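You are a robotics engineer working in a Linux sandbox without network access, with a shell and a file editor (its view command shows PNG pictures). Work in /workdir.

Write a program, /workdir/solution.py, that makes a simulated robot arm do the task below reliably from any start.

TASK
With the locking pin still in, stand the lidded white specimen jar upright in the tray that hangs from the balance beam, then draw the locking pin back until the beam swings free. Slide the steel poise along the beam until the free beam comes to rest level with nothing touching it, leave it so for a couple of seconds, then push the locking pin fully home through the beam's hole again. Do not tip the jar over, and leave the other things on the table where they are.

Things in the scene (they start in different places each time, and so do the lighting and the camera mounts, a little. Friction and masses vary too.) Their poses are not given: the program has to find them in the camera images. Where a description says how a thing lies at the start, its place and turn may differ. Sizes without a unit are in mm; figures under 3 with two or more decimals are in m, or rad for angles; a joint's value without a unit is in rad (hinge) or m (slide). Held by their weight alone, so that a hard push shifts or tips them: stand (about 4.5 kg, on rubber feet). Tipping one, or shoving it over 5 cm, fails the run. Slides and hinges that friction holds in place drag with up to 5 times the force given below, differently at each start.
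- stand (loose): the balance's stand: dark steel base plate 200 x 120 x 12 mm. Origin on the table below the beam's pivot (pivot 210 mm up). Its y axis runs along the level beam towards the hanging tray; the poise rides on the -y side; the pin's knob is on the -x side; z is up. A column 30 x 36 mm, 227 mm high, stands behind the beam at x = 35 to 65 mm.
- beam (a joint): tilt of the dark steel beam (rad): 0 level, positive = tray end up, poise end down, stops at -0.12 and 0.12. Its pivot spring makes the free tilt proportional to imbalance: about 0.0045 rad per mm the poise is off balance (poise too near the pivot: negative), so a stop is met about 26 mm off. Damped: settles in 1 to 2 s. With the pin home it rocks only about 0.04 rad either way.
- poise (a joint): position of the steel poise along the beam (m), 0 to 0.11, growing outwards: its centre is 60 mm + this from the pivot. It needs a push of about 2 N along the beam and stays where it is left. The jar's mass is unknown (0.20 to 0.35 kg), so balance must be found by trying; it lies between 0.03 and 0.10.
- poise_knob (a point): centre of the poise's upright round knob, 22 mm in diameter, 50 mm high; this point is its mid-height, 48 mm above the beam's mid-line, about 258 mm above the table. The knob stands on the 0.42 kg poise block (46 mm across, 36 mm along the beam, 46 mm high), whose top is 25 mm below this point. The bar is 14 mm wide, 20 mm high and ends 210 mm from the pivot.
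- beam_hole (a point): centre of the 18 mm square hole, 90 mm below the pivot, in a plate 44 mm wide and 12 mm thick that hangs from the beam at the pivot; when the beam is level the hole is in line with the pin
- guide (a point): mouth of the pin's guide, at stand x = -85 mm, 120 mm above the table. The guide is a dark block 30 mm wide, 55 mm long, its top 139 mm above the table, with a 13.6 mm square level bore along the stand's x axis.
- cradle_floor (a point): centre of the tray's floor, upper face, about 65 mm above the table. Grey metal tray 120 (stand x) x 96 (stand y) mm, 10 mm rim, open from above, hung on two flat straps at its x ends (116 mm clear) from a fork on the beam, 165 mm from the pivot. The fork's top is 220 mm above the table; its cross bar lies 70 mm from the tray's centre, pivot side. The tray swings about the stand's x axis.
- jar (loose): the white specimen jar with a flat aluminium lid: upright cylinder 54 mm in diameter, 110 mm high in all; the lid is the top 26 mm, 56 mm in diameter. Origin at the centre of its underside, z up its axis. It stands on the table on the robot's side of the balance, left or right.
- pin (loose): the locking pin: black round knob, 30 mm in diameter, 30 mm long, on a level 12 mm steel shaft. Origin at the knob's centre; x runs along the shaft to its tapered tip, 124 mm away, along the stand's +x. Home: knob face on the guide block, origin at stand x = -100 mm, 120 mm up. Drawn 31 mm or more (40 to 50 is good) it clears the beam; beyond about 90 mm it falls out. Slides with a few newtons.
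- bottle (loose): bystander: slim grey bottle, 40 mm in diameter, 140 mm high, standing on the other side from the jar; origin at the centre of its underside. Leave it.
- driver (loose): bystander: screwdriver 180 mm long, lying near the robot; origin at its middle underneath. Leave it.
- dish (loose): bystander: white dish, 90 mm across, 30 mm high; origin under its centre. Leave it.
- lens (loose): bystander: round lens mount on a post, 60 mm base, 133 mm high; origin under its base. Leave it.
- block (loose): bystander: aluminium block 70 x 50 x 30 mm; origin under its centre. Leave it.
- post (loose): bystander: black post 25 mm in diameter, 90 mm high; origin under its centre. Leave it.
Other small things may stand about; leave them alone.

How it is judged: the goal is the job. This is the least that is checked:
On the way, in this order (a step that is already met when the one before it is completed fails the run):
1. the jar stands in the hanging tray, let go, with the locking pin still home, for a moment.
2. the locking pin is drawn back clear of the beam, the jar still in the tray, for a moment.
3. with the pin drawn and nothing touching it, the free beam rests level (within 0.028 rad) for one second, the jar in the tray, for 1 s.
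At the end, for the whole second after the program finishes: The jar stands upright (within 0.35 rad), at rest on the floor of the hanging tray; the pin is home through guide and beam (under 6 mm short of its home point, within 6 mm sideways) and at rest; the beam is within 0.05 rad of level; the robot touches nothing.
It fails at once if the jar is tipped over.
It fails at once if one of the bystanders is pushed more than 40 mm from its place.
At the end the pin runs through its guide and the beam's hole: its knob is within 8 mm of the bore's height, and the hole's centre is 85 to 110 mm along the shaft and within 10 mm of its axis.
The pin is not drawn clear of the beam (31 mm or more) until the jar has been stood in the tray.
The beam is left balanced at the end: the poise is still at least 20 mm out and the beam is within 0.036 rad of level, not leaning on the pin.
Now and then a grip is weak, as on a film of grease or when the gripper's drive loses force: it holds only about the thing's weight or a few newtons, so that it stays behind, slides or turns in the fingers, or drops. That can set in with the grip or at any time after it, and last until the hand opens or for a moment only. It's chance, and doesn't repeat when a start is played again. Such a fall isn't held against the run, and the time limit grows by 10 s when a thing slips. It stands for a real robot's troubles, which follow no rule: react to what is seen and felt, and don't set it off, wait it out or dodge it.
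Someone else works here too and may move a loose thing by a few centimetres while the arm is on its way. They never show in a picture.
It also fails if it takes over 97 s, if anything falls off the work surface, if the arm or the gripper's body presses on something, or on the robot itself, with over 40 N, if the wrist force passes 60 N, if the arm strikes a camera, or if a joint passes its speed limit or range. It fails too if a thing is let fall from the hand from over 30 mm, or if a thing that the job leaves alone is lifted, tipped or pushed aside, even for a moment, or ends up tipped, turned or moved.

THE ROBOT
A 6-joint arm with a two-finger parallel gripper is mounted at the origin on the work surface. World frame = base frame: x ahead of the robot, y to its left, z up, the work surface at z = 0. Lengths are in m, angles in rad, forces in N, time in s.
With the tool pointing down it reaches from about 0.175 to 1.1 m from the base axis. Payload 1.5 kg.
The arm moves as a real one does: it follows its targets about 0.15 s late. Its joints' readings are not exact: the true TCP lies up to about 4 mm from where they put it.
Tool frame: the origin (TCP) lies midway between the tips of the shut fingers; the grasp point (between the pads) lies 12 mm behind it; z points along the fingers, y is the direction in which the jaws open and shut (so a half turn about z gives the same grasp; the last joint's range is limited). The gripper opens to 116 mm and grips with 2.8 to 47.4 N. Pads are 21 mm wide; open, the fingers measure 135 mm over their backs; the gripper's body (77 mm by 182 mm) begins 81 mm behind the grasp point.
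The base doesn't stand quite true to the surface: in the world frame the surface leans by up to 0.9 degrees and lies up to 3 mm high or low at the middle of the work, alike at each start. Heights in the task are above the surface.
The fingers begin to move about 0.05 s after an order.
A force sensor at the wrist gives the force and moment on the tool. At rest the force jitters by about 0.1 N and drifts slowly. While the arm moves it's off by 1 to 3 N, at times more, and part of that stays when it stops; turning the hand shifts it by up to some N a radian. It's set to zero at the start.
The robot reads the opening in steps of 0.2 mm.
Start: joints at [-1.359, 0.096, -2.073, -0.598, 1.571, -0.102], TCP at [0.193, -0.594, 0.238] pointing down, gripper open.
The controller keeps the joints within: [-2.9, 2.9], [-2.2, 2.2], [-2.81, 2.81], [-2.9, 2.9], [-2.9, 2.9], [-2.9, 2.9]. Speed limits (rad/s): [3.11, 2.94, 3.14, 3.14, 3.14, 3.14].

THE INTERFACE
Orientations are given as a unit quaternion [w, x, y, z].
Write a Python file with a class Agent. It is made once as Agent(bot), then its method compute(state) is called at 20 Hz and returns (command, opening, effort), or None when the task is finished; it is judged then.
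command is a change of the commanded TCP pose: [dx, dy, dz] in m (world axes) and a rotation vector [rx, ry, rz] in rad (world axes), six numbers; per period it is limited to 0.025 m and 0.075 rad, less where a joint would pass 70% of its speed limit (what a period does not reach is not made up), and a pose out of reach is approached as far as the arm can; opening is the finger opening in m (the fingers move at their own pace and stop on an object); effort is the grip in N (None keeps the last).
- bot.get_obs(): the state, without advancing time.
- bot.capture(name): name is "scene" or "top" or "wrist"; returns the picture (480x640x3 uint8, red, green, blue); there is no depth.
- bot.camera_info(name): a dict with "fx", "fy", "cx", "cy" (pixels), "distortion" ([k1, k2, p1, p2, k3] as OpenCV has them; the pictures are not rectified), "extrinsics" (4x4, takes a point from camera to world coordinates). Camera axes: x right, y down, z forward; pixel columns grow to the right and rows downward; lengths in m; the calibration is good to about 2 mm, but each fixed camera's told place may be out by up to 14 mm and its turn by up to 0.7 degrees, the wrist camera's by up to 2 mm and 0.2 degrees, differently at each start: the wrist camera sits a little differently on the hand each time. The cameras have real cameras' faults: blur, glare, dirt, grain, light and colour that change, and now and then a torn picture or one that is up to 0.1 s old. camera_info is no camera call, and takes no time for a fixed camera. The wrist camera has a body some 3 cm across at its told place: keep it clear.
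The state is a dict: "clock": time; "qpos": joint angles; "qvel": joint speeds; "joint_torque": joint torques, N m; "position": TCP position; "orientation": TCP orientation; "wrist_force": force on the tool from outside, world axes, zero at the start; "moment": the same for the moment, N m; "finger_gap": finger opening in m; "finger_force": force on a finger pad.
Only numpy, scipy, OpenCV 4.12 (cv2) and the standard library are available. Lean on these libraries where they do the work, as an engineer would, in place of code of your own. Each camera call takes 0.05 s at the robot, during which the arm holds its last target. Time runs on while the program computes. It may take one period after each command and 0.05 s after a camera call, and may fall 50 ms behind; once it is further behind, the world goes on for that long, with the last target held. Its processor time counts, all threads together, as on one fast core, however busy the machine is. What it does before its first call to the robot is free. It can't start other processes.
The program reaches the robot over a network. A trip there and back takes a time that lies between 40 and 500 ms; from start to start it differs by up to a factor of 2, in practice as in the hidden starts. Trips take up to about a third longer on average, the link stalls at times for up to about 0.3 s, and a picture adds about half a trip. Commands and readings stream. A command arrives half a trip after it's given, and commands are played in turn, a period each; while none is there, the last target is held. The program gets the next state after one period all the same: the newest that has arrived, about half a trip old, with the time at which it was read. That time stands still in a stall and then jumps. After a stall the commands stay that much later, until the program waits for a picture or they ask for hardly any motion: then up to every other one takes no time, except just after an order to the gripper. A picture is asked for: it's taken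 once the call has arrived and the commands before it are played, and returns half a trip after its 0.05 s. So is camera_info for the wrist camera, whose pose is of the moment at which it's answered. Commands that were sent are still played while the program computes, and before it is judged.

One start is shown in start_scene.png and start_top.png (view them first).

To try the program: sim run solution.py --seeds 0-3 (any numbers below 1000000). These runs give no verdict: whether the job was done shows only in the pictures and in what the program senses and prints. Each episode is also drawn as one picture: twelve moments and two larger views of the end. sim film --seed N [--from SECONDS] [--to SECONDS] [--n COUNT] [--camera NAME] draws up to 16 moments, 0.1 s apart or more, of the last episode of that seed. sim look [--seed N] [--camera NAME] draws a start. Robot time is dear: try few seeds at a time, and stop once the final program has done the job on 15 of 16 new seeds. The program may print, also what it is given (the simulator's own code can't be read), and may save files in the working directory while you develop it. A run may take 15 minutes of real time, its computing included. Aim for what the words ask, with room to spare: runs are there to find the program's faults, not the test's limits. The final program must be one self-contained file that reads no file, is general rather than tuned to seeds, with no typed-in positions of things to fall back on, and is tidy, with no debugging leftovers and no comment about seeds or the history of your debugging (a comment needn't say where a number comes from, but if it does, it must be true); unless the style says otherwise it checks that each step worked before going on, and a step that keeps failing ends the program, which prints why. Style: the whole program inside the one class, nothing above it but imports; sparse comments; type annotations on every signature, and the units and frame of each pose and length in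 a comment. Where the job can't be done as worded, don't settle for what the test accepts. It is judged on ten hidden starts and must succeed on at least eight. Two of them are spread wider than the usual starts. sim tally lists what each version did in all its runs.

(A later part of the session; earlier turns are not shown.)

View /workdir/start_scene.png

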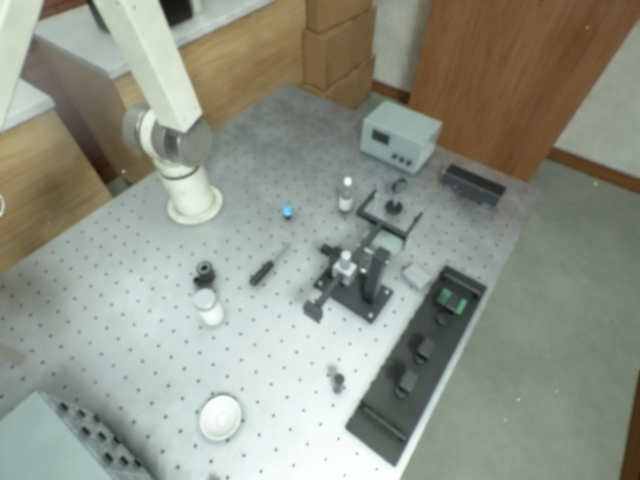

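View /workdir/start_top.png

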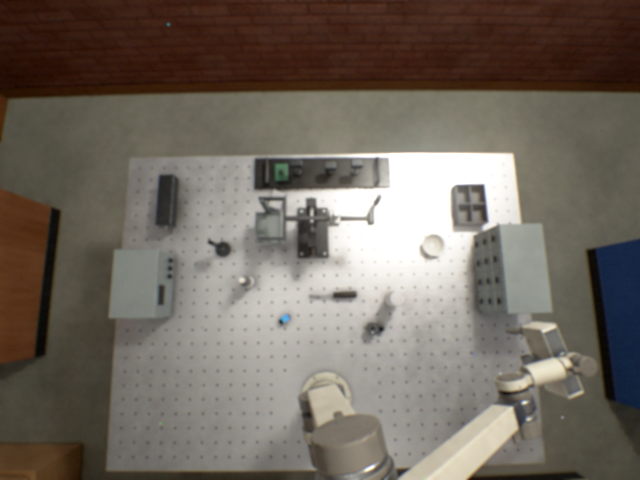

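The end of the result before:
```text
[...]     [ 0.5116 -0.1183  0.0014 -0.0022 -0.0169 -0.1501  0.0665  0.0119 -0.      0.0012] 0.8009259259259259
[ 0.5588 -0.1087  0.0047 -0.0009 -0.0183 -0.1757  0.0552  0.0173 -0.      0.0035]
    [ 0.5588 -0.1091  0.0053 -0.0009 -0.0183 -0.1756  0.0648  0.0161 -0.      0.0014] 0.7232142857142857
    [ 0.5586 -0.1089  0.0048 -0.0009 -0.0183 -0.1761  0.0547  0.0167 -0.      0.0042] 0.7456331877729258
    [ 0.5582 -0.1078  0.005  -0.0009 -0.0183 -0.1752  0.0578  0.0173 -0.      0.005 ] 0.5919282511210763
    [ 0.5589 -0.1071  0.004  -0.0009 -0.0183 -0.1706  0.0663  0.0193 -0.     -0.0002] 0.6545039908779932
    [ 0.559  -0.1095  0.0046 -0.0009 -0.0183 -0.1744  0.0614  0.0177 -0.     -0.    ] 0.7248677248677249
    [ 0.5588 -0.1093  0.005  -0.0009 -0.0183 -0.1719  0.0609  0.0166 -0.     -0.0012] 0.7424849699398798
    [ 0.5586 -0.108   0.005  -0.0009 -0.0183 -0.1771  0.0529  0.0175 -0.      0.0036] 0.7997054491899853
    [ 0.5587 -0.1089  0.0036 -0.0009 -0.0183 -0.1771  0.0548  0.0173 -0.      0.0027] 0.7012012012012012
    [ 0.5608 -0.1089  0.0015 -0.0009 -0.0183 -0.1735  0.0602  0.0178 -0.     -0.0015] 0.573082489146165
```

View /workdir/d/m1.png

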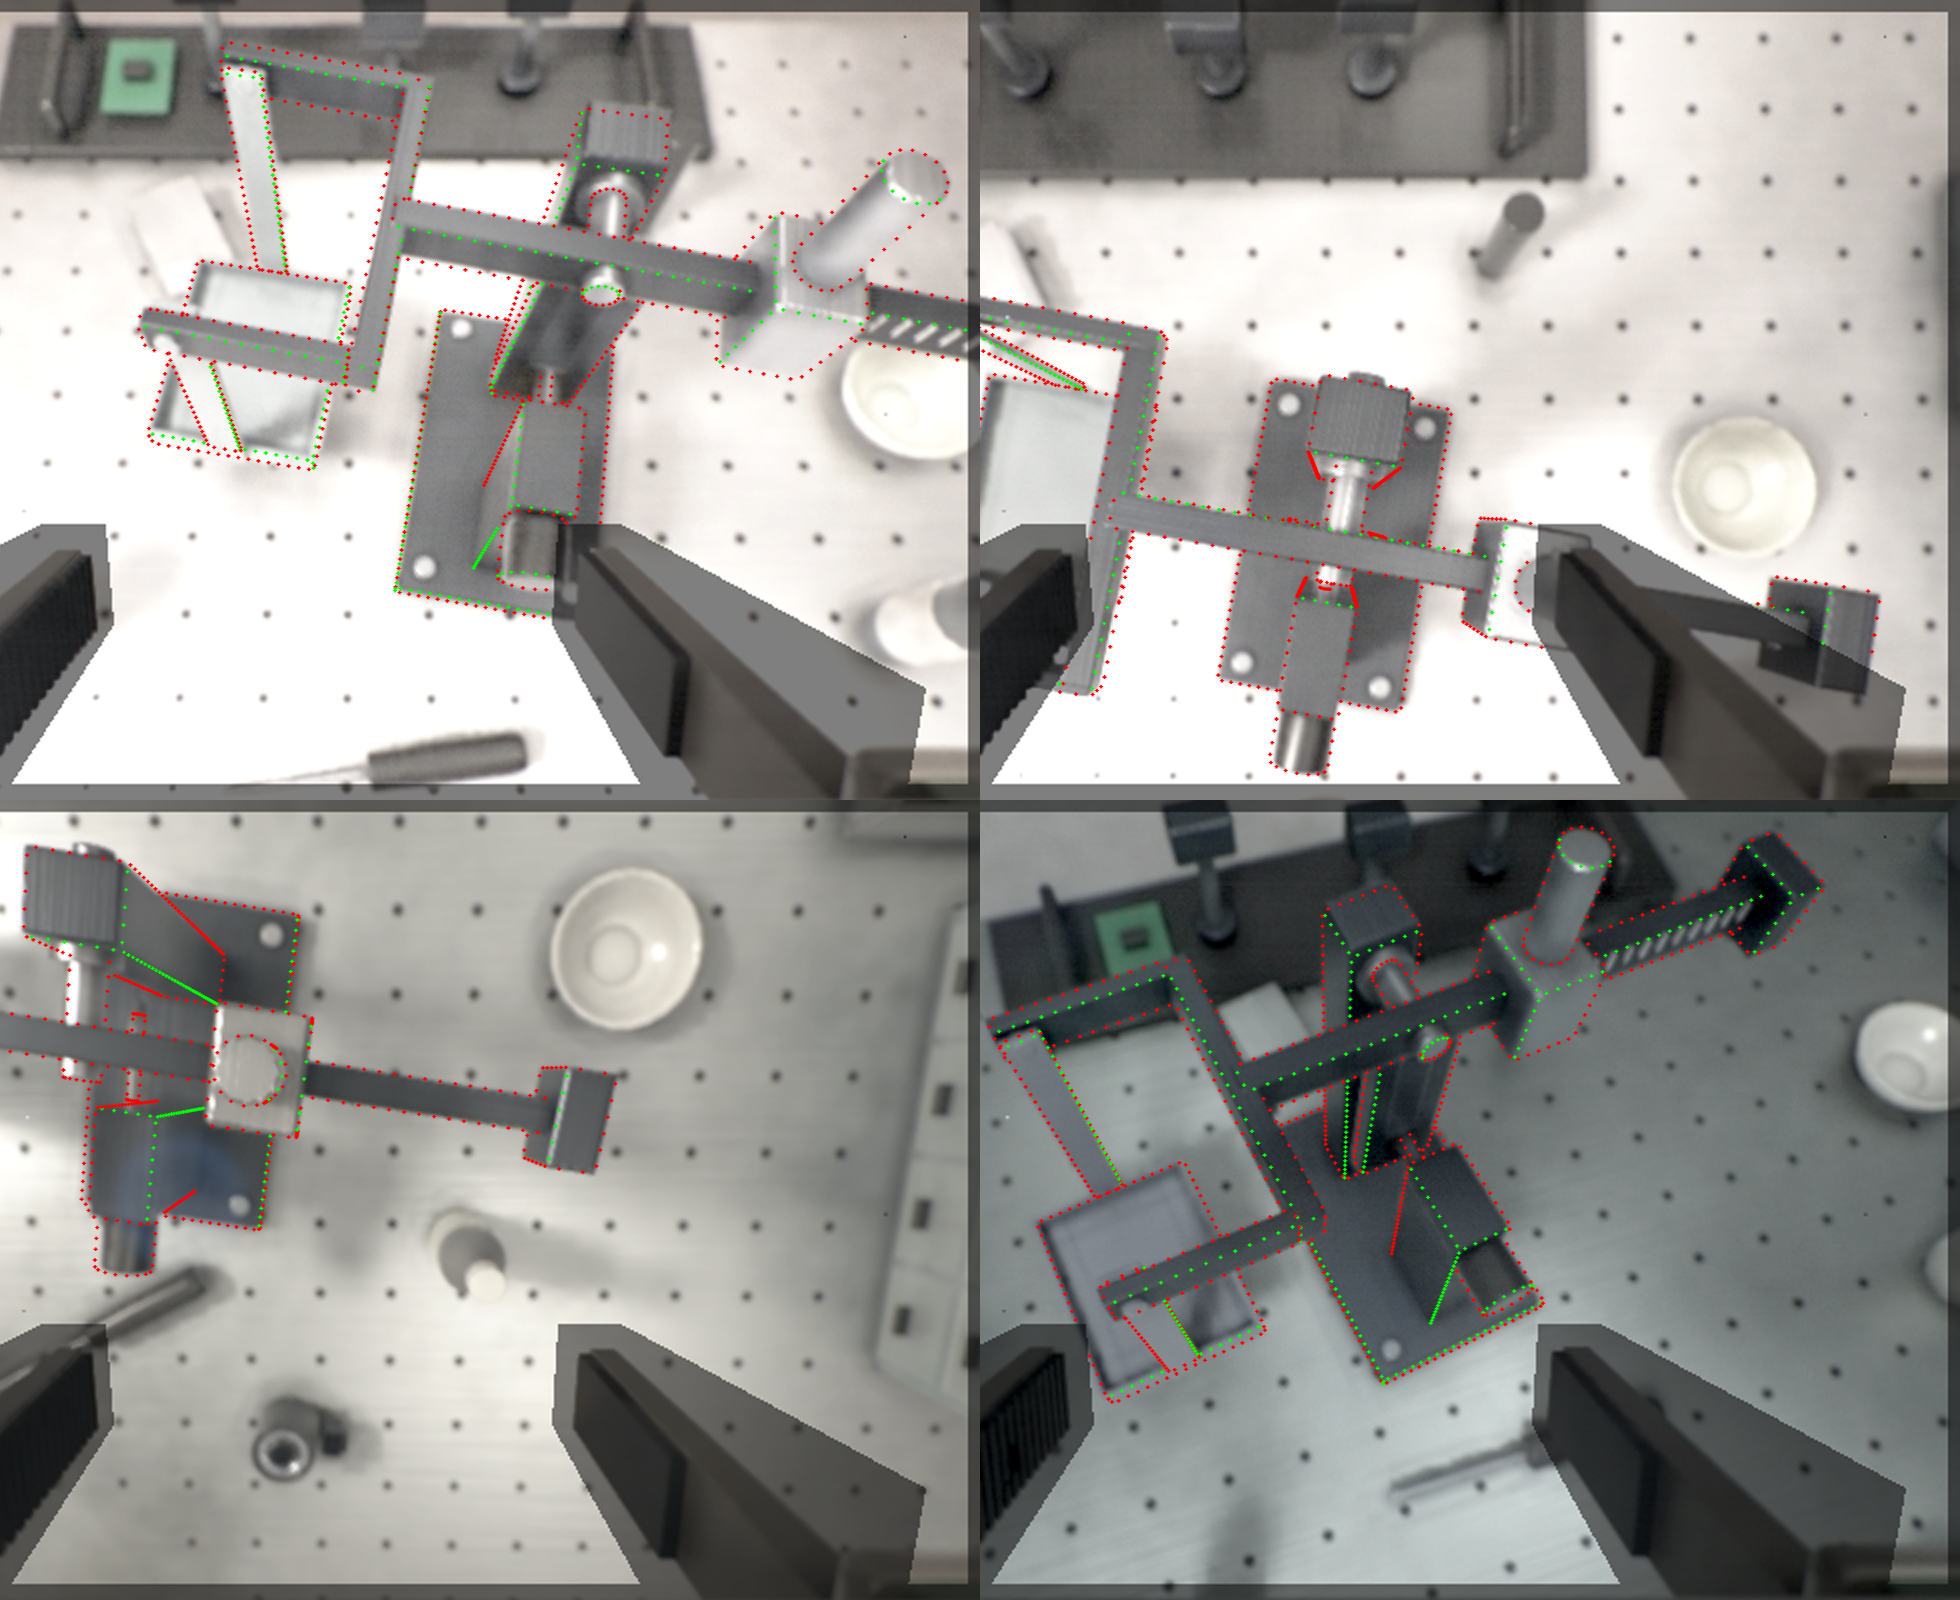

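```bash
cd /workdir; cat > solution.py <<'E'
from collections.abc import Generator, Sequence
from itertools import product
from types import SimpleNamespace
from typing import Any

import cv2
import numpy as np
from scipy.spatial.transform import Rotation


class Agent:
    """Weighs a jar on a beam balance, guided by a model of the balance fitted to camera edges.

    Lengths are in m, angles in rad, forces in N, times in s, unless a comment says otherwise.
    The steps are generators that yield one TCP increment (world frame) per control period.
    """

    PERIOD = 0.05

    # Entries of a balance state: the stand's origin and Euler angles (world frame), the beam's
    # tilt, the poise's travel, the pin's withdrawal and the tray's swing (stand frame).
    X, Y, Z, ROLL, PITCH, YAW, TILT, TRAVEL, DRAW, SWING = range(10)

    STAND, BEAM, POISE, TRAY, PIN = range(5)
    # name: (body, cylinder axis or None for a box, x, y and z limits in mm in the body's frame)
    PARTS = {
        "base": (STAND, None, (-105, 95, -60, 60, 0, 12)),
        "column": (STAND, None, (35, 65, -18, 18, 12, 227)),
        "guide": (STAND, None, (-85, -30, -15, 15, 12, 139)),
        "bar": (BEAM, None, (-7, 7, -190, 85, -10, 10)),
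        "end": (BEAM, None, (-20, 20, -210, -190, -20, 20)),
        "cross bar": (BEAM, None, (-72, 72, 85, 95, -10, 10)),
        "near prong": (BEAM, None, (-72, -64, 95, 175, -10, 10)),
        "far prong": (BEAM, None, (64, 72, 95, 175, -10, 10)),
        "plate": (BEAM, None, (-6, 6, -22, 22, -114, -10)),
        "block": (POISE, None, (-23, 23, -18, 18, -23, 23)),
        "knob": (POISE, 2, (-11, 11, -11, 11, 23, 73)),
        "tray": (TRAY, None, (-59, 59, -47, 47, -149, -135)),
        "near strap": (TRAY, None, (-61, -58, -9, 9, -135, 5)),
        "far strap": (TRAY, None, (58, 61, -9, 9, -135, 5)),
        "pin knob": (PIN, 0, (-15, 15, -15, 15, -15, 15)),
    }
    TRAY_FLOOR = -0.145  # m, z in the tray's frame
    KNOB_GRIP = 0.049  # m, z in the poise's frame
    PIN_GRIP = -0.006  # m, x in the pin's frame
    PIN_STROKE = 0.045  # m, along the stand's -x
    PIN_CLEAR = 0.036  # m, along the stand's -x
    BEAM_STOP = 0.12  # rad, stand frame
    PIN_PLAY = 0.045  # rad, stand frame: the beam's tilt when it leans on the pin
    TILT_PER_TRAVEL = 4.5  # rad/m
    BALANCE_RANGE = (0.03, 0.10)  # m of poise travel along the beam
    LEVEL = 0.010  # rad, stand frame

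    JAR_HEIGHT, JAR_RADIUS, LID_HEIGHT, LID_RADIUS = 0.110, 0.027, 0.026, 0.028  # m, jar frame
    JAR_GRIP = 0.083  # m, height of the TCP above the jar's underside
    JAR_SEEN = 0.16  # least edge score of a jar

    PAD = 0.012  # m, from the grasp point to the TCP along the tool's z
    OPEN = 0.116  # m, along the tool's y
    SAFE_Z = 0.35  # m, world frame: a TCP height at which a carried jar clears the fork

    def __init__(self, bot: Any) -> None:
        cv2.setNumThreads(1)
        self.bot = bot
        self.build_model()
        self.state: dict = {}
        self.target = np.zeros(3)  # m, commanded TCP position, world frame
        self.attitude = Rotation.identity()  # commanded TCP orientation, world frame
        self.opening, self.effort = self.OPEN, 20.0
        self.lens: dict = {}
        self.mount = np.eye(4)  # m, wrist camera to tool frame
        self.balance = np.zeros(10)
        self.pin_in = True
        self.steps = self.job()

    def compute(self, state: dict) -> tuple[np.ndarray, float, float] | None:
        self.state = state
        try:
            command = next(self.steps, None)
        except RuntimeError as reason:
            print(f"Stopped at {state['clock']:.1f} s: {reason}")
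            return None
        return None if command is None else (command, self.opening, self.effort)

    # ---------------------------------------------------------------- the job

    def job(self) -> Generator:
        self.target, self.attitude = self.tcp()
        self.lens = self.bot.camera_info("wrist")
        self.mount = np.linalg.inv(self.tool_matrix(self.state)) @ self.lens["extrinsics"]
        jar = yield from self.survey()
        yield from self.load_jar(jar)
        yield from self.draw_pin()
        yield from self.level_beam()
        yield from self.push_pin()
        print(f"Done at {self.state['clock']:.1f} s: the jar balances with the poise "
              f"{1000 * self.balance[self.TRAVEL]:.0f} mm out, and the pin is home.")

    def survey(self) -> Generator:
        """Finds the balance, and returns the jar's underside (m, world frame)."""
        self.balance[self.TILT] = self.PIN_PLAY
        self.opening = 0.0
        yield from self.move(self.target + [0.03, 0.06, 0.13], settle=False)
        for _ in range(3):
            self.balance = self.match_stand(self.picture("top"), np.array([0.55, 0.0]), 0.26,
                                            np.arange(-0.7, 0.71, 0.05))
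            views = yield from self.sweep()
            central = min(views, key=self.offset_from_stand)
            self.balance = self.rematch_stand(central)
            self.balance = self.fit(views, self.balance, self.spread(0.006, 0.015), (10, 7, 5))[0]
            self.balance = self.scan(central, self.balance, self.POISE)
            self.balance, support = self.fit(views, self.balance, self.spread(0.006, 0.015))
            if support > 0.45:
                return (yield from self.search_jar(views))
        raise RuntimeError("the balance was not found")

    def sweep(self, shift: float = 0.0) -> Generator:
        """Returns three wrist views across the table, shifted by `shift` (m, world x)."""
        self.opening = 0.0
        views = []
        side = np.copysign(0.2, self.target[1])
        for y in (side, 0.0, -side):
            yield from self.travel(np.array([0.43 + shift, y, 0.43]), self.hand(0.0, 0.25))
            views.append(self.picture())
        return views

    def search_jar(self, views: list[SimpleNamespace]) -> Generator:
        """Returns the underside (m, world frame) of the jar standing on the table."""
        for shift in (0.07, -0.05, None):
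            jar, score = self.find_jar(views, self.on_stand([-0.17, 0, 0]), (0.21, 0.48))
            if score > self.JAR_SEEN:
                return jar
            if shift is not None:
                views = yield from self.sweep(shift)
        raise RuntimeError("no upright jar was found on the table")

    def load_jar(self, jar: np.ndarray) -> Generator:
        """Stands the jar, whose underside is at `jar` (m, world frame), in the tray."""
        for _ in range(4):
            held = yield from self.pick_jar(jar)
            if held is not None:
                yield from self.place_jar(held)
                if (yield from self.jar_in_tray()):
                    return
                print("The jar is not in the tray; looking for it.")
            else:
                print("The jar is not held; looking for it.")
                view = self.picture()
                jar, score = self.find_jar([view], jar, (0.06, 0.06))
                if score > self.JAR_SEEN:
                    continue
            jar = yield from self.search_jar((yield from self.sweep()))
        raise RuntimeError("the jar could not be stood in the tray")

    def pick_jar(self, jar: np.ndarray) -> Generator:
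        """Lifts the jar at `jar` (m, world frame); returns its underside (m, tool frame) or None."""
        up = self.on_stand([0, 0, 1]) - self.on_stand([0, 0, 0])
        self.opening = 0.1
        hover = 0.18 * up
        for _ in range(4):
            attitude = self.jar_attitude(jar + self.JAR_GRIP * up)
            yield from self.travel(jar + hover, attitude)
            views = [self.picture()]
            found, score = self.find_jar(views, jar, (0.07, 0.07))
            if score < 1.5 * self.JAR_SEEN:
                aside = np.array([-0.04, -np.copysign(0.05, jar[1]), 0.15])
                yield from self.travel(jar + hover + aside, attitude)
                views.append(self.picture())
                found, score = self.find_jar(views, jar, (0.07, 0.07))
                yield from self.travel(jar + hover, attitude)
            if score < self.JAR_SEEN:
                return None
            moved, jar = np.linalg.norm(found - jar), found
            if moved > 0.012:
                continue
            yield from self.move(jar + 0.13 * up, speed=0.15, settle=False)
            if (yield from self.move(jar + self.JAR_GRIP * up, speed=0.08, limit=6.0)):
                found, score = self.find_jar([self.picture()], jar, (0.05, 0.05))
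                if score < self.JAR_SEEN or np.linalg.norm(found - jar) < 0.005:
                    break
                jar = found
            yield from self.move(self.target + 0.07 * up, speed=0.15, settle=False)
        else:
            return None

        yield from self.grip(2 * self.LID_RADIUS, 35.0)
        before = self.lid_in_hand()
        if self.holds(2 * self.LID_RADIUS):
            yield from self.move(self.target + 0.025 * up, speed=0.07)
            slip = self.lid_in_hand() - before
            if self.holds(2 * self.LID_RADIUS) and slip < 0.004:
                return self.attitude.inv().apply(-self.JAR_GRIP * up)
            yield from self.move(jar + (self.JAR_GRIP + max(slip, 0.0)) * up, speed=0.03, limit=5.0)
        yield from self.release(0.1)
        yield from self.move(jar + hover, speed=0.15)
        return None

    def place_jar(self, held: np.ndarray) -> Generator:
        """Carries the jar, its underside at `held` (m, tool frame), to the tray and lets go."""
        attitude = self.stand_rotation() * self.hand(0.0, 0.0)
        above = self.on_stand([0, 0.165, self.SAFE_Z])
        yield from self.move(np.append(self.target[:2], self.SAFE_Z), speed=0.25, settle=False)
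        yield from self.move(above, attitude)
        if not self.holds(2 * self.LID_RADIUS):
            return
        self.observe(carrying=True)
        attitude = self.stand_rotation() * self.hand(0.0, 0.0)
        floor = 0.21 + self.TRAY_FLOOR - 0.165 * self.PIN_PLAY  # m, stand z, once the tray is loaded
        rest = self.on_stand([0, 0.165, floor]) - attitude.apply(held)
        up = self.stand_rotation().apply([0, 0, 1])
        yield from self.move(rest + 0.2 * up, attitude, speed=0.15, settle=False)
        yield from self.move(rest + 0.04 * up, speed=0.18, limit=10.0)
        yield from self.move(rest - 0.001 * up, speed=0.025, limit=5.0)
        yield from self.release(0.085)
        yield from self.move(self.target + 0.05 * up, speed=0.12, settle=False)

    def jar_in_tray(self) -> Generator:
        yield from self.watch()
        rotations, origins = self.frames(self.balance)
        floor = origins[self.TRAY] + rotations[self.TRAY][:, 2] * self.TRAY_FLOOR
        _, score = self.find_jar([self.picture()], floor, (0.03, 0.025))
        return self.balance[self.TILT] < 0.0 and score > 0.6 * self.JAR_SEEN

    def draw_pin(self) -> Generator:
        for _ in range(4):
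            yield from self.slide_pin(self.PIN_STROKE)
            self.pin_in = False
            yield from self.watch()
            if self.balance[self.DRAW] > self.PIN_CLEAR:
                return
            print("The pin is not clear of the beam yet.")
        raise RuntimeError("the pin could not be drawn")

    def push_pin(self) -> Generator:
        for _ in range(4):
            yield from self.slide_pin(-0.001)
            yield from self.watch()
            if self.balance[self.DRAW] < 0.0025:
                if abs(self.balance[self.TILT]) > 0.028:
                    raise RuntimeError("the pin is home but the beam is not level")
                return
            print("The pin is not home yet.")
        raise RuntimeError("the pin could not be pushed home")

    def slide_pin(self, draw: float) -> Generator:
        """Takes the pin by its knob and slides it to `draw` (m from home, along the stand's -x)."""
        attitude = self.pin_attitude()
        start = self.pin_tcp(self.balance[self.DRAW], attitude)
        stroke = self.pin_tcp(draw, attitude) - start
        approach = self.stand_rotation().apply([-0.015, 0, 0.06])
        self.opening = 0.06
        yield from self.move(start + approach, attitude)
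        if (yield from self.move(start, speed=0.08, limit=8.0)):
            free = self.force()
            yield from self.grip(0.03, 30.0, centre=True)
            if self.holds(0.03):
                yield from self.move(self.target + 0.85 * stroke, speed=0.035, limit=25.0, free=free)
                yield from self.move(self.target + 0.15 * stroke, speed=0.012, limit=20.0, free=free)
            yield from self.release(0.06)
        yield from self.move(self.target + approach, speed=0.15, settle=False)

    def level_beam(self) -> Generator:
        low, high = self.BALANCE_RANGE
        bias = 0.0
        for _ in range(7):
            yield from self.wait_for_rest()
            tilt, travel = self.balance[[self.TILT, self.TRAVEL]]
            if abs(tilt) < self.LEVEL:
                yield from self.wait(2.0)
                self.observe()
                if abs(self.balance[self.TILT]) < 1.5 * self.LEVEL:
                    return
                continue
            goal = travel - tilt / self.TILT_PER_TRAVEL
            if abs(tilt) > self.BEAM_STOP - 0.012:
                # On a stop the tilt only bounds the point of balance.
                low, high = (max(low, goal), high) if tilt < 0 else (low, min(high, goal))
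                goal = (low + high) / 2
            goal = float(np.clip(goal, 0.022, 0.108))
            yield from self.slide_poise(goal - bias)
            yield from self.watch()
            miss = self.balance[self.TRAVEL] - goal
            if abs(miss) < 0.005:
                bias += miss
        raise RuntimeError("the beam could not be brought level")

    def slide_poise(self, travel: float) -> Generator:
        """Takes the poise by its knob and leaves it at `travel` (m along the beam), the beam level."""
        goal = self.balance.copy()
        goal[[self.TILT, self.TRAVEL]] = 0.0, travel
        start, attitude = self.poise_tcp(self.balance)
        above = np.array([0, 0, 0.06])
        self.opening = 0.055
        yield from self.move(start + above, attitude, settle=False)
        if (yield from self.move(start, speed=0.1, limit=8.0)):
            free = self.force()
            yield from self.grip(0.022, 18.0)
            if self.holds(0.022):
                yield from self.move(*self.poise_tcp(goal), speed=0.04, limit=16.0, free=free)
            yield from self.release(0.06)
        yield from self.move(self.target + above, speed=0.2, settle=False)

    def wait_for_rest(self) -> Generator:
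        for _ in range(10):
            before = self.balance[self.TILT]
            yield from self.wait(0.3)
            self.observe()
            if abs(self.balance[self.TILT] - before) < 0.004:
                return
        raise RuntimeError("the beam does not come to rest")

    def watch(self) -> Generator:
        """Goes to where the wrist camera sees the whole balance, and measures it."""
        post = self.on_stand([-0.115, -0.01, 0.33])
        if self.target[2] > 0.2:
            yield from self.move(np.append(self.target[:2], max(self.target[2], 0.32)), settle=False)
        self.opening = self.OPEN
        yield from self.move(post, self.stand_rotation() * self.hand(0.0, 0.42))
        self.observe()

    # ---------------------------------------------------------------- grasp poses

    @staticmethod
    def hand(yaw: float, pitch: float, roll: float = 0.0) -> Rotation:
        """Tool pointing down, turned by `yaw`, its fingers swung to +x by `pitch`, to +y by `roll`."""
        return Rotation.from_euler("ZXYX", [yaw, roll, -pitch, np.pi]) if False else (
            Rotation.from_euler("ZXY", [yaw, roll, -pitch]) * Rotation.from_euler("x", np.pi))

    def pin_tcp(self, draw: float, attitude: Rotation) -> np.ndarray:
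        """TCP (m, world frame) that grips the pin when it is `draw` (m, stand's -x) from home."""
        return self.on_stand([-0.1 - draw + self.PIN_GRIP, 0, 0.12]) + attitude.apply([0, 0, self.PAD])

    def poise_tcp(self, balance: np.ndarray) -> tuple[np.ndarray, Rotation]:
        """TCP pose (m, world frame) that grips the poise's knob."""
        rotations, origins = self.frames(balance)
        attitude = Rotation.from_matrix(rotations[self.POISE]) * self.hand(0.0, 0.3)
        knob = origins[self.POISE] + rotations[self.POISE][:, 2] * self.KNOB_GRIP
        return knob + attitude.apply([0, 0, self.PAD]), attitude

    def pin_attitude(self) -> Rotation:
        """Leans the hand away from the fork as far as the folded elbow allows (world frame)."""
        options = []
        for pitch, roll in product(np.arange(-0.15, 0.26, 0.05), np.arange(0.0, 0.31, 0.05)):
            attitude = self.stand_rotation() * self.hand(0.0, pitch, roll)
            room = min(self.clearance(self.pin_tcp(0.0, attitude), attitude), 0.025)
            lack = min(self.elbow_room(self.pin_tcp(self.PIN_STROKE, attitude), attitude), 0.0)
            options.append((room + 3 * lack - 0.01 * (abs(pitch) + roll), len(options), attitude))
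        return max(options)[-1]

    def jar_attitude(self, tcp: np.ndarray) -> Rotation:
        """Turns the hand at `tcp` (m, world frame) so that it can come down past the balance."""
        options = []
        for yaw in np.linspace(-1.6, 1.6, 17):
            attitude = self.stand_rotation() * self.hand(yaw, 0.0)
            room = min(self.clearance(tcp + [0, 0, lift], attitude) for lift in (0.0, 0.05, 0.1))
            options.append((min(room, 0.035) - 0.005 * abs(yaw), len(options), attitude))
        return max(options)[-1]

    def clearance(self, tcp: np.ndarray, attitude: Rotation) -> float:
        """Gap (m) from the balance to the gripper's body and camera, the TCP at `tcp` (world frame)."""
        points = attitude.inv().apply(self.place(self.balance, np.arange(len(self.body))) - tcp)
        boxes = (([0, 0, -0.17], [0.039, 0.091, 0.077]), (self.mount[:3, 3], [0.017] * 3))  # tool frame
        gaps = [np.abs(points - middle) - half for middle, half in boxes]
        return min((np.linalg.norm(np.maximum(g, 0), axis=1) + np.minimum(g.max(1), 0)).min() for g in gaps)

    @staticmethod
    def elbow_room(tcp: np.ndarray, attitude: Rotation) -> float:
        """How far (m) the wrist is beyond the folded elbow's limit, the TCP at `tcp` (world frame)."""
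        fingers = attitude.apply([0, 0, 1])
        flange = tcp - 0.2413 * fingers
        turn = np.arctan2(flange[1], flange[0]) - np.arcsin(0.0639 / np.hypot(*flange[:2]))
        side = np.array([-np.sin(turn), np.cos(turn), 0])
        link = np.cross(fingers, side)
        wrist = flange - 0.1685 * link / np.linalg.norm(link) - 0.0639 * side
        return float(np.linalg.norm(wrist - [0, 0, 0.287])) - 0.168

    # ---------------------------------------------------------------- motion

    def tcp(self) -> tuple[np.ndarray, Rotation]:
        """Measured TCP pose (m, world frame)."""
        turn = Rotation.from_quat(self.state["orientation"], scalar_first=True)
        return np.array(self.state["position"]), turn

    @staticmethod
    def tool_matrix(state: dict) -> np.ndarray:
        """Tool frame to world frame (m)."""
        matrix = np.eye(4)
        matrix[:3, :3] = Rotation.from_quat(state["orientation"], scalar_first=True).as_matrix()
        matrix[:3, 3] = state["position"]
        return matrix

    def force(self) -> np.ndarray:
        return np.array(self.state["wrist_force"])

    def step(self, shift: np.ndarray, turn: Sequence[float] = (0.0, 0.0, 0.0)) -> np.ndarray:
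        """Books and returns one period's `shift` (m) and `turn` (rad), both in world axes."""
        self.target = self.target + shift
        self.attitude = Rotation.from_rotvec(turn) * self.attitude
        return np.concatenate([shift, turn])

    def wait(self, seconds: float) -> Generator:
        for _ in range(round(seconds / self.PERIOD)):
            yield np.zeros(6)

    def move(self, goal: np.ndarray, attitude: Rotation | None = None, speed: float = 0.3,
             limit: float = 20.0, settle: bool = True, free: np.ndarray | None = None) -> Generator:
        """Moves the TCP straight to `goal` (m, world frame) at `speed` (m/s).

        Stops and returns False if the force against the motion passes `limit`, counted from the
        reading `free` (by default, the present one).
        """
        attitude = self.attitude if attitude is None else attitude
        free = self.force() if free is None else free
        for _ in range(2):
            shift, turn = goal - self.target, (attitude * self.attitude.inv()).as_rotvec()
            length = np.linalg.norm(shift)
            periods = int(max(length / speed, np.linalg.norm(turn) / 0.9) / self.PERIOD) + 1
            shares = np.convolve(np.ones(periods), np.hanning(5 + int(min(speed, 3 * length) * 15))[1:-1])
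            for share in shares / shares.sum():
                if (free - self.force()) @ shift > limit * length:
                    yield from self.back_off()
                    return False
                yield self.step(share * shift, share * turn)
            if not settle:
                break
            for count in range(16):
                if (free - self.force()) @ shift > limit * length:
                    yield from self.back_off()
                    return False
                yield np.zeros(6)
                arrived = np.linalg.norm(self.tcp()[0] - self.target) < 0.0015
                if count >= 4 and arrived and np.abs(self.state["qvel"]).max() < 0.02:
                    return True
            if np.linalg.norm(self.tcp()[0] - self.target) < 0.005:
                break
            # The controller drops what the joints could not do in time.
            self.target, self.attitude = self.tcp()
        return True

    def back_off(self) -> Generator:
        """Takes back the motion that was commanded beyond a contact."""
        excess = self.tcp()[0] - self.target
        periods = int(np.linalg.norm(excess) / 0.012) + 1
        for _ in range(periods):
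            yield self.step(excess / periods)
        yield from self.wait(0.3)

    def travel(self, goal: np.ndarray, attitude: Rotation) -> Generator:
        """Moves the TCP to `goal` (m, world frame), over the top of things unless it is close."""
        if np.linalg.norm((goal - self.target)[:2]) > 0.08:
            if self.target[2] < self.SAFE_Z - 0.03:
                yield from self.move(np.append(self.target[:2], self.SAFE_Z), settle=False)
            if goal[2] < self.SAFE_Z - 0.03:
                yield from self.move(np.append(goal[:2], self.SAFE_Z), attitude, settle=False)
        if not (yield from self.move(goal, attitude)):
            raise RuntimeError("the hand ran into something")

    def grip(self, width: float, effort: float, centre: bool = False) -> Generator:
        """Closes gently on a thing `width` (m, tool y) wide, then squeezes with `effort`.

        With `centre` the hand gives way along the jaws, so as not to push a fixed thing aside.
        """
        free, jaws = self.force(), self.attitude.apply([0, 1, 0])
        self.opening, self.effort = 0.0, 6.0
        touching = 0
        for _ in range(40):
            push = (self.force() - free) @ jaws if centre else 0.0
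            yield self.step(jaws * np.clip(0.00008 * (push - np.clip(push, -1, 1)), -0.0004, 0.0004))
            touching += self.state["finger_gap"] < width + 0.004
            if touching > 3:
                self.effort = effort
            if touching > (12 if centre else 8):
                break

    def holds(self, width: float) -> bool:
        """Whether the fingers are `width` (m, tool y) apart on something."""
        return abs(self.state["finger_gap"] - width) < 0.005

    def release(self, opening: float) -> Generator:
        """Opens the fingers to `opening` (m, tool y)."""
        self.opening = opening
        for _ in range(25):
            yield np.zeros(6)
            if self.state["finger_gap"] > opening - 0.008:
                return
        raise RuntimeError("the fingers do not open")

    # ---------------------------------------------------------------- model of the balance

    def build_model(self) -> None:
        """Samples the parts' edges: points (m), directions and face normals in the bodies' frames."""
        limits = np.array([part[2] for part in self.PARTS.values()]) / 1000
        self.middles = (limits[:, 1::2] + limits[:, ::2]) / 2
        self.halves = (limits[:, 1::2] - limits[:, ::2]) / 2
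        rows = []
        for index, (body, axis, _) in enumerate(self.PARTS.values()):
            sides, axis = (4, 2) if axis is None else (16, axis)
            angles = 2 * np.pi * np.arange(sides) / sides
            faces = np.roll(np.c_[np.cos(angles), np.sin(angles), 0 * angles], axis - 2, axis=1)
            corners = (faces + np.roll(faces, 1, axis=0)) / (1 + np.cos(2 * np.pi / sides))
            end = np.eye(3)[axis]
            spacing = 0.003 if body in (self.POISE, self.PIN) else 0.006
            for k in range(sides):
                edges = [(corners[k] - end, corners[k] + end, faces[k - 1], sides == 4)]
                edges += [(corners[k] + e, corners[(k + 1) % sides] + e, e, True) for e in (end, -end)]
                for a, b, other_face, sharp in edges:
                    a, b = (self.middles[index] + c * self.halves[index] for c in (a, b))
                    length = np.linalg.norm(b - a)
                    count = max(1, int(length / spacing))
                    rows += [np.r_[index, body, sharp, a + (b - a) * (i + 0.5) / count,
                                   (b - a) / length, faces[k], other_face] for i in range(count)]
        table = np.array(rows)
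        self.part, self.body, self.sharp = table[:, 0].astype(int), table[:, 1].astype(int), table[:, 2] > 0
        self.points, self.directions, self.face_a, self.face_b = np.split(table[:, 3:], 4, axis=1)

    def frames(self, balance: np.ndarray) -> tuple[np.ndarray, np.ndarray]:
        """Rotation matrices and origins (m, world frame) of the balance's five bodies."""
        stand = Rotation.from_euler("xyz", balance[self.ROLL:self.YAW + 1]).as_matrix()
        beam, tray = (stand @ cv2.Rodrigues(np.array([balance[k], 0, 0]))[0] for k in (self.TILT, self.SWING))
        origin = balance[:3]
        pivot = origin + 0.21 * stand[:, 2]
        origins = [origin, pivot, pivot - (0.06 + balance[self.TRAVEL]) * beam[:, 1],
                   pivot + 0.165 * beam[:, 1], origin + stand @ [-0.1 - balance[self.DRAW], 0, 0.12]]
        return np.array([stand, beam, beam, tray, stand]), np.array(origins)

    def place(self, balance: np.ndarray, chosen: np.ndarray) -> np.ndarray:
        """The chosen edge points (m, world frame)."""
        rotations, origins = self.frames(balance)
        body = self.body[chosen]
        return np.einsum("nij,nj->ni", rotations[body], self.points[chosen]) + origins[body]

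    def stand_rotation(self) -> Rotation:
        return Rotation.from_euler("xyz", self.balance[self.ROLL:self.YAW + 1])

    def on_stand(self, point: Sequence[float]) -> np.ndarray:
        """`point` (m, stand frame) in the world frame."""
        return self.balance[:3] + self.stand_rotation().apply(point)

    # ---------------------------------------------------------------- pictures

    def picture(self, camera: str = "wrist", carrying: bool = False) -> SimpleNamespace:
        image = self.bot.capture(camera)
        self.state = self.bot.get_obs()
        if camera != "wrist":
            return self.make_view(image, self.bot.camera_info(camera))
        tool = self.tool_matrix(self.state)
        view = self.make_view(image, {**self.lens, "extrinsics": tool @ self.mount})
        view.mask[392:] = 0  # the gripper's body
        half = self.state["finger_gap"] / 2
        # Corners (m, tool frame) of one finger and of a carried jar.
        finger = np.array([(x, half + y, z) for x in (-0.012, 0.012)
                           for y, z in ((-0.002, 0.002), (0.009, 0.002), (-0.002, -0.1), (0.022, -0.1))])
        jar = np.array(list(product((-0.032, 0.032), (-0.03, 0.03), (-0.03, 0.09))))
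        for corners in [finger, finger * [1, -1, 1]] + [jar] * carrying:
            pixels = self.project(view, corners @ tool[:3, :3].T + tool[:3, 3])
            cv2.fillConvexPoly(view.mask, cv2.convexHull(pixels.astype(np.int32)), 0)
        return view

    @staticmethod
    def make_view(image: np.ndarray, info: dict) -> SimpleNamespace:
        """A rectified grey picture with its edge field and its camera's pose (m, world frame)."""
        matrix = np.array([[info["fx"], 0, info["cx"]], [0, info["fy"], info["cy"]], [0, 0, 1]])
        grey = cv2.undistort(cv2.cvtColor(image, cv2.COLOR_RGB2GRAY), matrix, np.array(info["distortion"]))
        grey = cv2.GaussianBlur(grey.astype(np.float32), (0, 0), 0.8)
        soft = np.log(cv2.GaussianBlur(grey, (0, 0), 0.8) + 20)
        gx, gy = cv2.Sobel(soft, -1, 1, 0) / 8, cv2.Sobel(soft, -1, 0, 1) / 8
        # Doubled gradient angles, so that an edge counts alike with either side the darker.
        edges = np.dstack([gx * gx - gy * gy, 2 * gx * gy]) / (gx * gx + gy * gy + 0.012 ** 2)[..., None]
        mask = np.zeros(grey.shape, np.uint8)
        mask[6:-6, 6:-6] = 1
        pose = np.array(info["extrinsics"])
        return SimpleNamespace(grey=grey, edges=edges, mask=mask, axes=pose[:3, :3], eye=pose[:3, 3],
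                               focal=matrix.diagonal()[:2], centre=matrix[:2, 2])

    @staticmethod
    def project(view: SimpleNamespace, points: np.ndarray) -> np.ndarray:
        """Pixels of `points` (m, world frame)."""
        seen = (points - view.eye) @ view.axes
        return seen[..., :2] / np.maximum(seen[..., 2:], 0.01) * view.focal + view.centre

    @staticmethod
    def sample(image: np.ndarray, pixels: np.ndarray) -> np.ndarray:
        return cv2.remap(image, pixels.astype(np.float32), None, cv2.INTER_LINEAR)

    def edge_evidence(self, view: SimpleNamespace, pixels: np.ndarray,
                      along: np.ndarray) -> tuple[np.ndarray, np.ndarray]:
        """For each row of pixels: the summed agreement with edges running `along`, and the count in view."""
        a, b = along[..., 0], along[..., 1]
        edges, seen = self.sample(view.edges, pixels), self.sample(view.mask, pixels)
        agreement = (edges[..., 0] * (b * b - a * a) - edges[..., 1] * 2 * a * b) / (a * a + b * b + 1e-12)
        return (agreement * seen).sum(1), seen.sum(1)

    # ---------------------------------------------------------------- seeing the balance

    def offset_from_stand(self, view: SimpleNamespace) -> float:
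        """Distance (m, world y) between a camera and the stand."""
        return abs(view.eye[1] - self.balance[self.Y])

    def match_stand(self, view: SimpleNamespace, centre: np.ndarray, span: float,
                    yaws: np.ndarray) -> np.ndarray:
        """Balance state whose dark beam and base best match within `span` of `centre` (m, world x, y)."""
        cell, radius = 0.004, 56  # m per template cell; cells
        cells = int(span / cell) + radius
        dx, dy = np.meshgrid(*[np.arange(-cells, cells + 1) * cell] * 2)
        along = dy * np.cos(yaws.mean()) - dx * np.sin(yaws.mean())
        layers = []
        for height, names in ((0.212 + self.balance[self.TILT] * along,
                               ("bar", "end", "cross bar", "near prong", "far prong")),
                              (0.012 + 0 * along, ("base",))):
            pixels = self.project(view, np.dstack([dx + centre[0], dy + centre[1], height]))
            plan = cv2.GaussianBlur(np.log(self.sample(view.grey, pixels) + 20), (0, 0), 0.7)
            gx, gy = cv2.Sobel(plan, -1, 1, 0), cv2.Sobel(plan, -1, 0, 1)
            weight = self.sample(view.mask, pixels) / (np.hypot(gx, gy) + 0.4)
            hollows = cv2.Sobel(gx * weight, -1, 1, 0) + cv2.Sobel(gy * weight, -1, 0, 1)
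            template = np.zeros((2 * radius + 1,) * 2, np.float32)
            for name in names:
                x0, x1, y0, y1 = np.round(np.array(self.PARTS[name][2][:4]) / 1000 / cell).astype(int) + radius
                template[y0:y1 + 1, x0:x1 + 1] = 1
            layers.append((hollows, cv2.GaussianBlur(template, (0, 0), 0.8)))
        scores = []
        for yaw in yaws:
            turn = cv2.getRotationMatrix2D((radius, radius), -np.degrees(yaw), 1)
            scores.append(sum(cv2.matchTemplate(plan, cv2.warpAffine(shape, turn, shape.shape), cv2.TM_CCORR)
                              for plan, shape in layers))
        k, row, column = np.unravel_index(np.argmax(scores), np.shape(scores))
        balance = self.balance.copy()
        balance[:2] = centre + cell * (np.array([column, row]) + radius - cells)
        balance[self.YAW] = yaws[k]
        return balance

    def rematch_stand(self, view: SimpleNamespace) -> np.ndarray:
        yaws = self.balance[self.YAW] + np.arange(-0.2, 0.21, 0.025)
        return self.match_stand(view, self.balance[:2], 0.07, yaws)

    def outline(self, view: SimpleNamespace, balance: np.ndarray,
                body: int | None = None) -> tuple[np.ndarray, ...]:
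        """Visible edge points: indices, pixels, directions in the picture, and which are silhouettes.

        For a single `body` the other parts are not taken to hide it.
        """
        rotations, origins = self.frames(balance)
        eyes = np.einsum("bij,bi->bj", rotations, view.eye - origins)
        rays = eyes[self.body] - self.points
        front_a, front_b = (rays * self.face_a).sum(1) > 0, (rays * self.face_b).sum(1) > 0
        shown = (front_a != front_b) | (front_a & self.sharp)
        chosen = np.flatnonzero(shown if body is None else shown & (self.body == body))
        points = self.place(balance, chosen)
        if body is None:
            clear = self.sample(view.mask, self.project(view, points)[None])[0] > 0
            for index, (owner, _, _) in enumerate(self.PARTS.values()):
                start = (points - origins[owner]) @ rotations[owner] - self.middles[index]
                ray = eyes[owner] - self.middles[index] - start + 1e-12
                low, high = ((side * (self.halves[index] + 0.0002) - start) / ray for side in (-1, 1))
                enter, leave = np.minimum(low, high).max(1), np.maximum(low, high).min(1)
                clear &= (self.part[chosen] == index) | (np.maximum(enter, 0) > leave - 0.002)
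            chosen, points = chosen[clear], points[clear]
        pixels = self.project(view, points)
        ahead = points + 0.001 * np.einsum("nij,nj->ni", rotations[self.body[chosen]], self.directions[chosen])
        along = self.project(view, ahead) - pixels
        return chosen, pixels, along / np.linalg.norm(along, axis=1)[:, None], (front_a != front_b)[chosen]

    def scan(self, view: SimpleNamespace, balance: np.ndarray, body: int) -> np.ndarray:
        """Balance state with the joint that moves `body` set to the best match over its whole range."""
        entry, values = {self.BEAM: (self.TILT, np.arange(-0.135, 0.136, 0.0075)),
                         self.POISE: (self.TRAVEL, np.arange(-0.003, 0.114, 0.0015)),
                         self.PIN: (self.DRAW, np.arange(-0.003, 0.07, 0.0015))}[body]
        trials = np.tile(balance, (len(values), 1))
        trials[:, entry] = values
        scores = []
        for trial in trials:
            _, pixels, along, _ = self.outline(view, trial, body)
            total, count = self.edge_evidence(view, pixels[None], along[None])
            scores.append(total[0] / (count[0] + 10))
        return trials[np.argmax(scores)]

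    def nearest_edges(self, view: SimpleNamespace, pixels: np.ndarray, along: np.ndarray,
                      reach: int) -> tuple[np.ndarray, np.ndarray]:
        """Offsets (pixels) across `along` to the likeliest edges within `reach`, and their weights."""
        steps = np.arange(-reach - 2, reach + 3)
        across = np.c_[-along[:, 1], along[:, 0]]
        lines = pixels[:, None] + steps[None, :, None] * across[:, None]
        profile = np.mean([self.sample(view.grey, lines + k * along[:, None]) for k in (-2, 0, 2)], axis=0)
        slope = np.abs(profile[:, 2:] - profile[:, :-2]) / 2 / (profile.mean(1)[:, None] + 20)
        left, middle, right, steps = slope[:, :-2], slope[:, 1:-1], slope[:, 2:], steps[2:-2]
        strength = np.where((middle >= left) & (middle > right) & (middle > 0.008), middle / (middle + 0.04), 0)
        best = np.arange(len(pixels)), (strength * np.exp(-0.5 * (steps / (0.6 * reach)) ** 2)).argmax(1)
        bend = np.minimum(left[best] - 2 * middle[best] + right[best], -1e-9)
        return steps[best[1]] + np.clip(0.5 * (left[best] - right[best]) / bend, -0.5, 0.5), strength[best]

    @staticmethod
    def spread(height: float, lean: float) -> np.ndarray:
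        """How far a fit may move each entry of a balance state; `height` in m, `lean` in rad (world)."""
        return np.array([0.02, 0.02, height, lean, lean, 0.05, 0.05, 0.01, 0.005, 0.05])

    def fit(self, views: list[SimpleNamespace], prior: np.ndarray, spread: np.ndarray,
            reaches: Sequence[int] = (6, 4, 3, 3)) -> tuple[np.ndarray, float]:
        """Balance state pulled onto the pictures' edges, and the share of its outline that lies on one."""
        balance, support = prior.copy(), 0.0
        for reach in reaches:
            rows = []
            for view in views:
                chosen, pixels, along, silhouette = self.outline(view, balance)
                if len(chosen) < 50:
                    continue
                offsets, weights = self.nearest_edges(view, pixels, along, reach)
                across = np.c_[-along[:, 1], along[:, 0]]
                slopes = [((self.project(view, self.place(balance + nudge, chosen)) - pixels) * across).sum(1)
                          for nudge in 1e-5 * np.eye(10)]
                rows.append(np.c_[np.transpose(slopes) / 1e-5, offsets, weights * np.where(silhouette, 1, 0.4)])
            if not rows:
                return prior, 0.0
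            table = np.vstack(rows)
            jacobian, offsets, weights = table[:, :10], table[:, 10], table[:, 11]
            change = np.zeros(10)
            for _ in range(4):
                robust = weights / 9 / (1 + (4 * (offsets - jacobian @ change) / reach) ** 2)
                change = np.linalg.solve(jacobian.T @ (jacobian * robust[:, None]) + np.diag(spread ** -2),
                                         jacobian.T @ (robust * offsets) + (prior - balance) / spread ** 2)
            balance += change
            support = float(np.mean((weights > 0) & (np.abs(offsets - jacobian @ change) < 1.2)))
        return balance, support

    def observe(self, carrying: bool = False) -> None:
        """Updates the balance state from a wrist picture, searching wider if the stand has moved."""
        spread = self.spread(0.002, 0.001)
        for attempt in range(4):
            view = self.picture(carrying=carrying)
            balance = self.rematch_stand(view) if attempt % 2 else self.balance
            if not carrying:
                balance = self.scan(view, balance, self.BEAM)
            balance = self.fit([view], balance, spread, (8, 5))[0]
            if not carrying:
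                balance = self.scan(view, self.scan(view, balance, self.POISE), self.PIN)
            balance, support = self.fit([view], balance, spread)
            if support > 0.5:
                self.balance = balance
                return
        raise RuntimeError("the balance cannot be made out in the wrist picture")

    # ---------------------------------------------------------------- seeing the jar

    def jar_scores(self, views: list[SimpleNamespace], bases: np.ndarray, lid_only: bool = False) -> np.ndarray:
        """Edge scores of upright jars with their undersides at `bases` (m, world frame)."""
        # Outline points: angle from the side facing the camera (rad), radius and height (m, jar frame).
        rim = [(a, self.LID_RADIUS, self.JAR_HEIGHT) for a in np.linspace(0, 2 * np.pi, 28, endpoint=False)]
        arcs = [(a, r, z) for a in np.linspace(-1.1, 1.1, 7)
                for r, z in ((self.JAR_RADIUS, 0.0), (self.LID_RADIUS, self.JAR_HEIGHT - self.LID_HEIGHT))]
        flanks = [(a, self.JAR_RADIUS, z) for a in (-1.5, 1.5) for z in np.linspace(0.01, 0.1, 7)]
        angle, radius, height = np.array(rim if lid_only else rim + arcs + flanks).T
        upright = np.arange(len(angle)) >= len(rim + arcs)
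        total, count = np.zeros(len(bases)), np.zeros(len(bases))
        for view in views:
            facing = np.arctan2(view.eye[1] - bases[:, 1], view.eye[0] - bases[:, 0])[:, None] + angle
            cos, sin = np.cos(facing), np.sin(facing)
            points = bases[:, None] + np.dstack([radius * cos, radius * sin, height + 0 * cos])
            tangent = np.where(upright[:, None], [0, 0, 1], np.dstack([-sin, cos, 0 * cos]))
            pixels = self.project(view, points)
            evidence, seen = self.edge_evidence(view, pixels, self.project(view, points + 0.001 * tangent) - pixels)
            total, count = total + evidence, count + seen
        return total / np.maximum(count, 0.7 * len(angle) * len(views))

    def find_jar(self, views: list[SimpleNamespace], centre: np.ndarray,
                 span: tuple[float, float]) -> tuple[np.ndarray, float]:
        """Underside (m, world frame) and score of the best jar within `span` (m, stand x, y) of `centre`."""
        cell = 0.004 if span[0] > 0.1 else 0.002
        grid = np.array(list(product(*(np.arange(-s, s, cell) for s in span), [0.0])))
        bases = centre + self.stand_rotation().apply(grid)
        scores = np.concatenate([self.jar_scores(views, chunk) for chunk in np.array_split(bases, 16)])
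        fine = np.array(list(product(*[np.linspace(-cell / 2, cell / 2, 5)] * 2, [0.0])))
        bases = (bases[np.argsort(scores)[-20:], None] + fine).reshape(-1, 3)
        scores = self.jar_scores(views, bases)
        return bases[scores.argmax()], float(scores.max())

    def lid_in_hand(self) -> float:
        """How far (m, along the tool's z) the lid lies below its place in a proper grip."""
        view = self.picture()
        position, attitude = self.tcp()
        grid = np.array(list(product(np.arange(-0.005, 0.0051, 0.001), np.arange(-0.003, 0.0031, 0.001),
                                     np.arange(-0.006, 0.03, 0.001))))
        bases = position + attitude.apply(grid + [0, 0, self.JAR_GRIP])
        return float(grid[self.jar_scores([view], bases, lid_only=True).argmax(), 2])
E
python3 - <<'E'
t=open('/workdir/solution.py').read()
t=t.replace('''return Rotation.from_euler("ZXYX", [yaw, roll, -pitch, np.pi]) if False else (
            Rotation.from_euler("ZXY", [yaw, roll, -pitch]) * Rotation.from_euler("x", np.pi))''','''return Rotation.from_euler("ZXY", [yaw, roll, -pitch]) * Rotation.from_euler("x", np.pi)''')
open('/workdir/solution.py','w').write(t)
E
cat > hook.py <<'E'

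import pickle, time
Base=Agent
class Agent(Base):
    def __init__(s,bot):
        super().__init__(bot); s.log=[]; s.pics=[]; s.ev=[]
        np.set_printoptions(precision=4,suppress=True,linewidth=170)
    def say(s,*a): print(f"{s.state['clock']:.1f}",*a)
    def compute(s,st):
        s.log.append((st,s.target.copy(),s.opening,s.effort))
        try: r=super().compute(st)
        except Exception:
            import traceback; print(traceback.format_exc()); r=None
        if r is None or st['clock']>110:
            tag=f"{s.balance[0]*1000:.0f}_{s.balance[1]*1000:.0f}"
            pickle.dump(dict(log=s.log,pics=s.pics,mount=s.mount,lens=s.lens),open(f'/workdir/d/r_{tag}.pkl','wb')); print('saved',tag); return None
        return r
    def make_view(s,image,info):
        v=Base.make_view(image,info); s.pics.append(dict(im=image,info=info,st=s.state,q=s.balance.copy(),jars=[])); v.n=len(s.pics)-1; return v
    def fit(s,views,prior,spread,reaches=(6,4,3,3)):
        q,sup=super().fit(views,prior,spread,reaches)
        for v in views: s.pics[v.n]['q']=q.copy(); s.pics[v.n]['mask']=v.mask
        if len(reaches)==4: s.say('fit',[v.n for v in views],q,round(sup,2))
        return q,sup
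    def find_jar(s,views,c,span,*a,**k):
        j,sc=super().find_jar(views,c,span,*a,**k)
        for v in views: s.pics[v.n]['jars'].append(j)
        s.say('jar',[v.n for v in views],j,'d',(j-c).round(3),round(sc,2)); return j,sc
    def lid_in_hand(s,*a):
        r=super().lid_in_hand(*a); s.say('lid',np.round(r,4),s.state['finger_gap'],round(s.state['finger_force'],1)); return r
    def pin_attitude(s):
        a=super().pin_attitude(); s.say('pinatt',((s.stand_rotation().inv()*a)*Rotation.from_euler('x',np.pi)).as_euler('ZXY'),round(s.clearance(s.pin_tcp(0,a),a),3),round(s.elbow_room(s.pin_tcp(.045,a),a),3)); return a
    def move(s,goal,*a,**k):
        n=len(s.log); r=yield from super().move(goal,*a,**k)
        if k.get('limit',20)!=20 or 'free' in k or not r:
            F=np.array([l[0]['wrist_force'] for l in s.log[n-1:]]); F=F-k.get('free',F[0])
            if not r or abs(F).max()>3: s.say('move',r,k.get('speed'),'err',((s.tcp()[0]-goal)*1000).round(1),'Fpk',F[np.linalg.norm(F,axis=1).argmax()].round(1),'Fend',F[-1].round(1),'gap',round(s.state['finger_gap'],4),round(s.state['finger_force'],1))
        return r
E
cat > go.sh <<'E'
cd /workdir; cat solution.py hook.py > dev.py; sim run dev.py --seeds $1
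E
cat > ov.py <<'E'
import sys,pickle,cv2,numpy as np
from solution import Agent
d=pickle.load(open(f'd/r_{sys.argv[1]}.pkl','rb')); a=Agent(None); ims=[]
for n in (map(int,sys.argv[2:]) if sys.argv[2:] else range(min(12,len(d['pics'])))):
    p=d['pics'][n]; v=a.make_view(p['im'],p['info']); i=p['info']
    im=cv2.undistort(p['im'],np.array([[i['fx'],0,i['cx']],[0,i['fy'],i['cy']],[0,0,1]]),np.array(i['distortion']))
    im=(255*(im[:,:,::-1]/255)**.7).astype('u1').copy()
    if 'mask' in p: v.mask=p['mask']; im[v.mask==0]//=2
    for u in a.outline(v,p['q'])[1][::2].round().astype(int): im[u[1],u[0]]=(0,0,255)
    for j in p['jars']:
        t=np.linspace(0,6.28,24)
        for z in(0,.11):
            for u in a.project(v,j+np.c_[.028*np.cos(t),.028*np.sin(t),z+0*t]).round().astype(int): cv2.circle(im,tuple(map(int,u)),1,(0,200,0),-1)
    cv2.putText(im,f"{n} t={p['st']['clock']:.1f}",(5,470),0,.7,(0,255,255),2); ims.append(im)
while len(ims)%3: ims.append(ims[0]*0)
cv2.imwrite('d/m.png',np.vstack([np.hstack(ims[i:i+3]) for i in range(0,len(ims),3)]))
E
bash go.sh 0
```

```text
seed 0: ran (34.96 s, 1.5 s of it while the program computed)
  peaks (forces smoothed over 0.04 s; joint_speed as a share of its limit): {'wrist_N': 22.1, 'joint_speed': 0.27}
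  printed:
    7.4 fit [1, 2, 3] [ 0.5583 -0.1081  0.0039  0.0015 -0.0178 -0.1775  0.0546  0.0175 -0.     -0.0051] 0.73
    7.4 jar [1, 2, 3] [0.4346 0.1976 0.0012] d [0.044 0.276 0.   ] 0.45
    9.8 jar [4] [0.4321 0.1985 0.0011] d [-0.002  0.001 -0.   ] 0.51
    11.7 jar [5] [0.4326 0.1985 0.0011] d [0.001 0.    0.   ] 0.55
    12.8 lid 0.004 0.055555 35.0
    13.9 lid 0.01 0.055555 35.0
    The jar is not held; looking for it.
    17.1 jar [8] [0.4341 0.1986 0.0012] d [-0.     0.001  0.   ] 0.55
    18.2 jar [9] [0.4342 0.1976 0.0012] d [ 0.    -0.001 -0.   ] 0.55
    20.1 jar [10] [0.4336 0.199  0.0011] d [-0.001  0.001 -0.   ] 0.59
    21.2 lid 0.003 0.055555 35.0
    22.4 lid 0.003 0.055555 35.0
    25.4 fit [13] [ 0.5581 -0.1075  0.0041  0.0017 -0.0184 -0.1804  0.0784  0.0206 -0.0009  0.0022] 0.66
    31.8 move False None err [ 119.5  127.2 -108.3] Fpk [ 21.  18. -10.] Fend [-4.3 15.5  2.5] gap 0.1158 7.0
    32.2 fit [14] [ 0.558  -0.1073  0.005   0.0017 -0.0185 -0.1788 -0.1016 -0.003  -0.003   0.0094] 0.3
    32.5 fit [15] [ 0.554  -0.1203  0.005   0.0018 -0.0185 -0.1433 -0.0089 -0.003  -0.003   0.0239] 0.44
    32.9 fit [16] [ 0.5569 -0.1075  0.004   0.0017 -0.0184 -0.1798 -0.1161 -0.003  -0.003  -0.    ] 0.34
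    33.2 fit [17] [ 0.5533 -0.1206  0.0052  0.0016 -0.0184 -0.147  -0.0034 -0.003  -0.003  -0.0143] 0.41
    Stopped at 31.8 s: the balance cannot be made out in the wrist picture
    saved 558_-108
seed 0 drawn, picture: /workdir/pics/film_5_0.png
1 run
```

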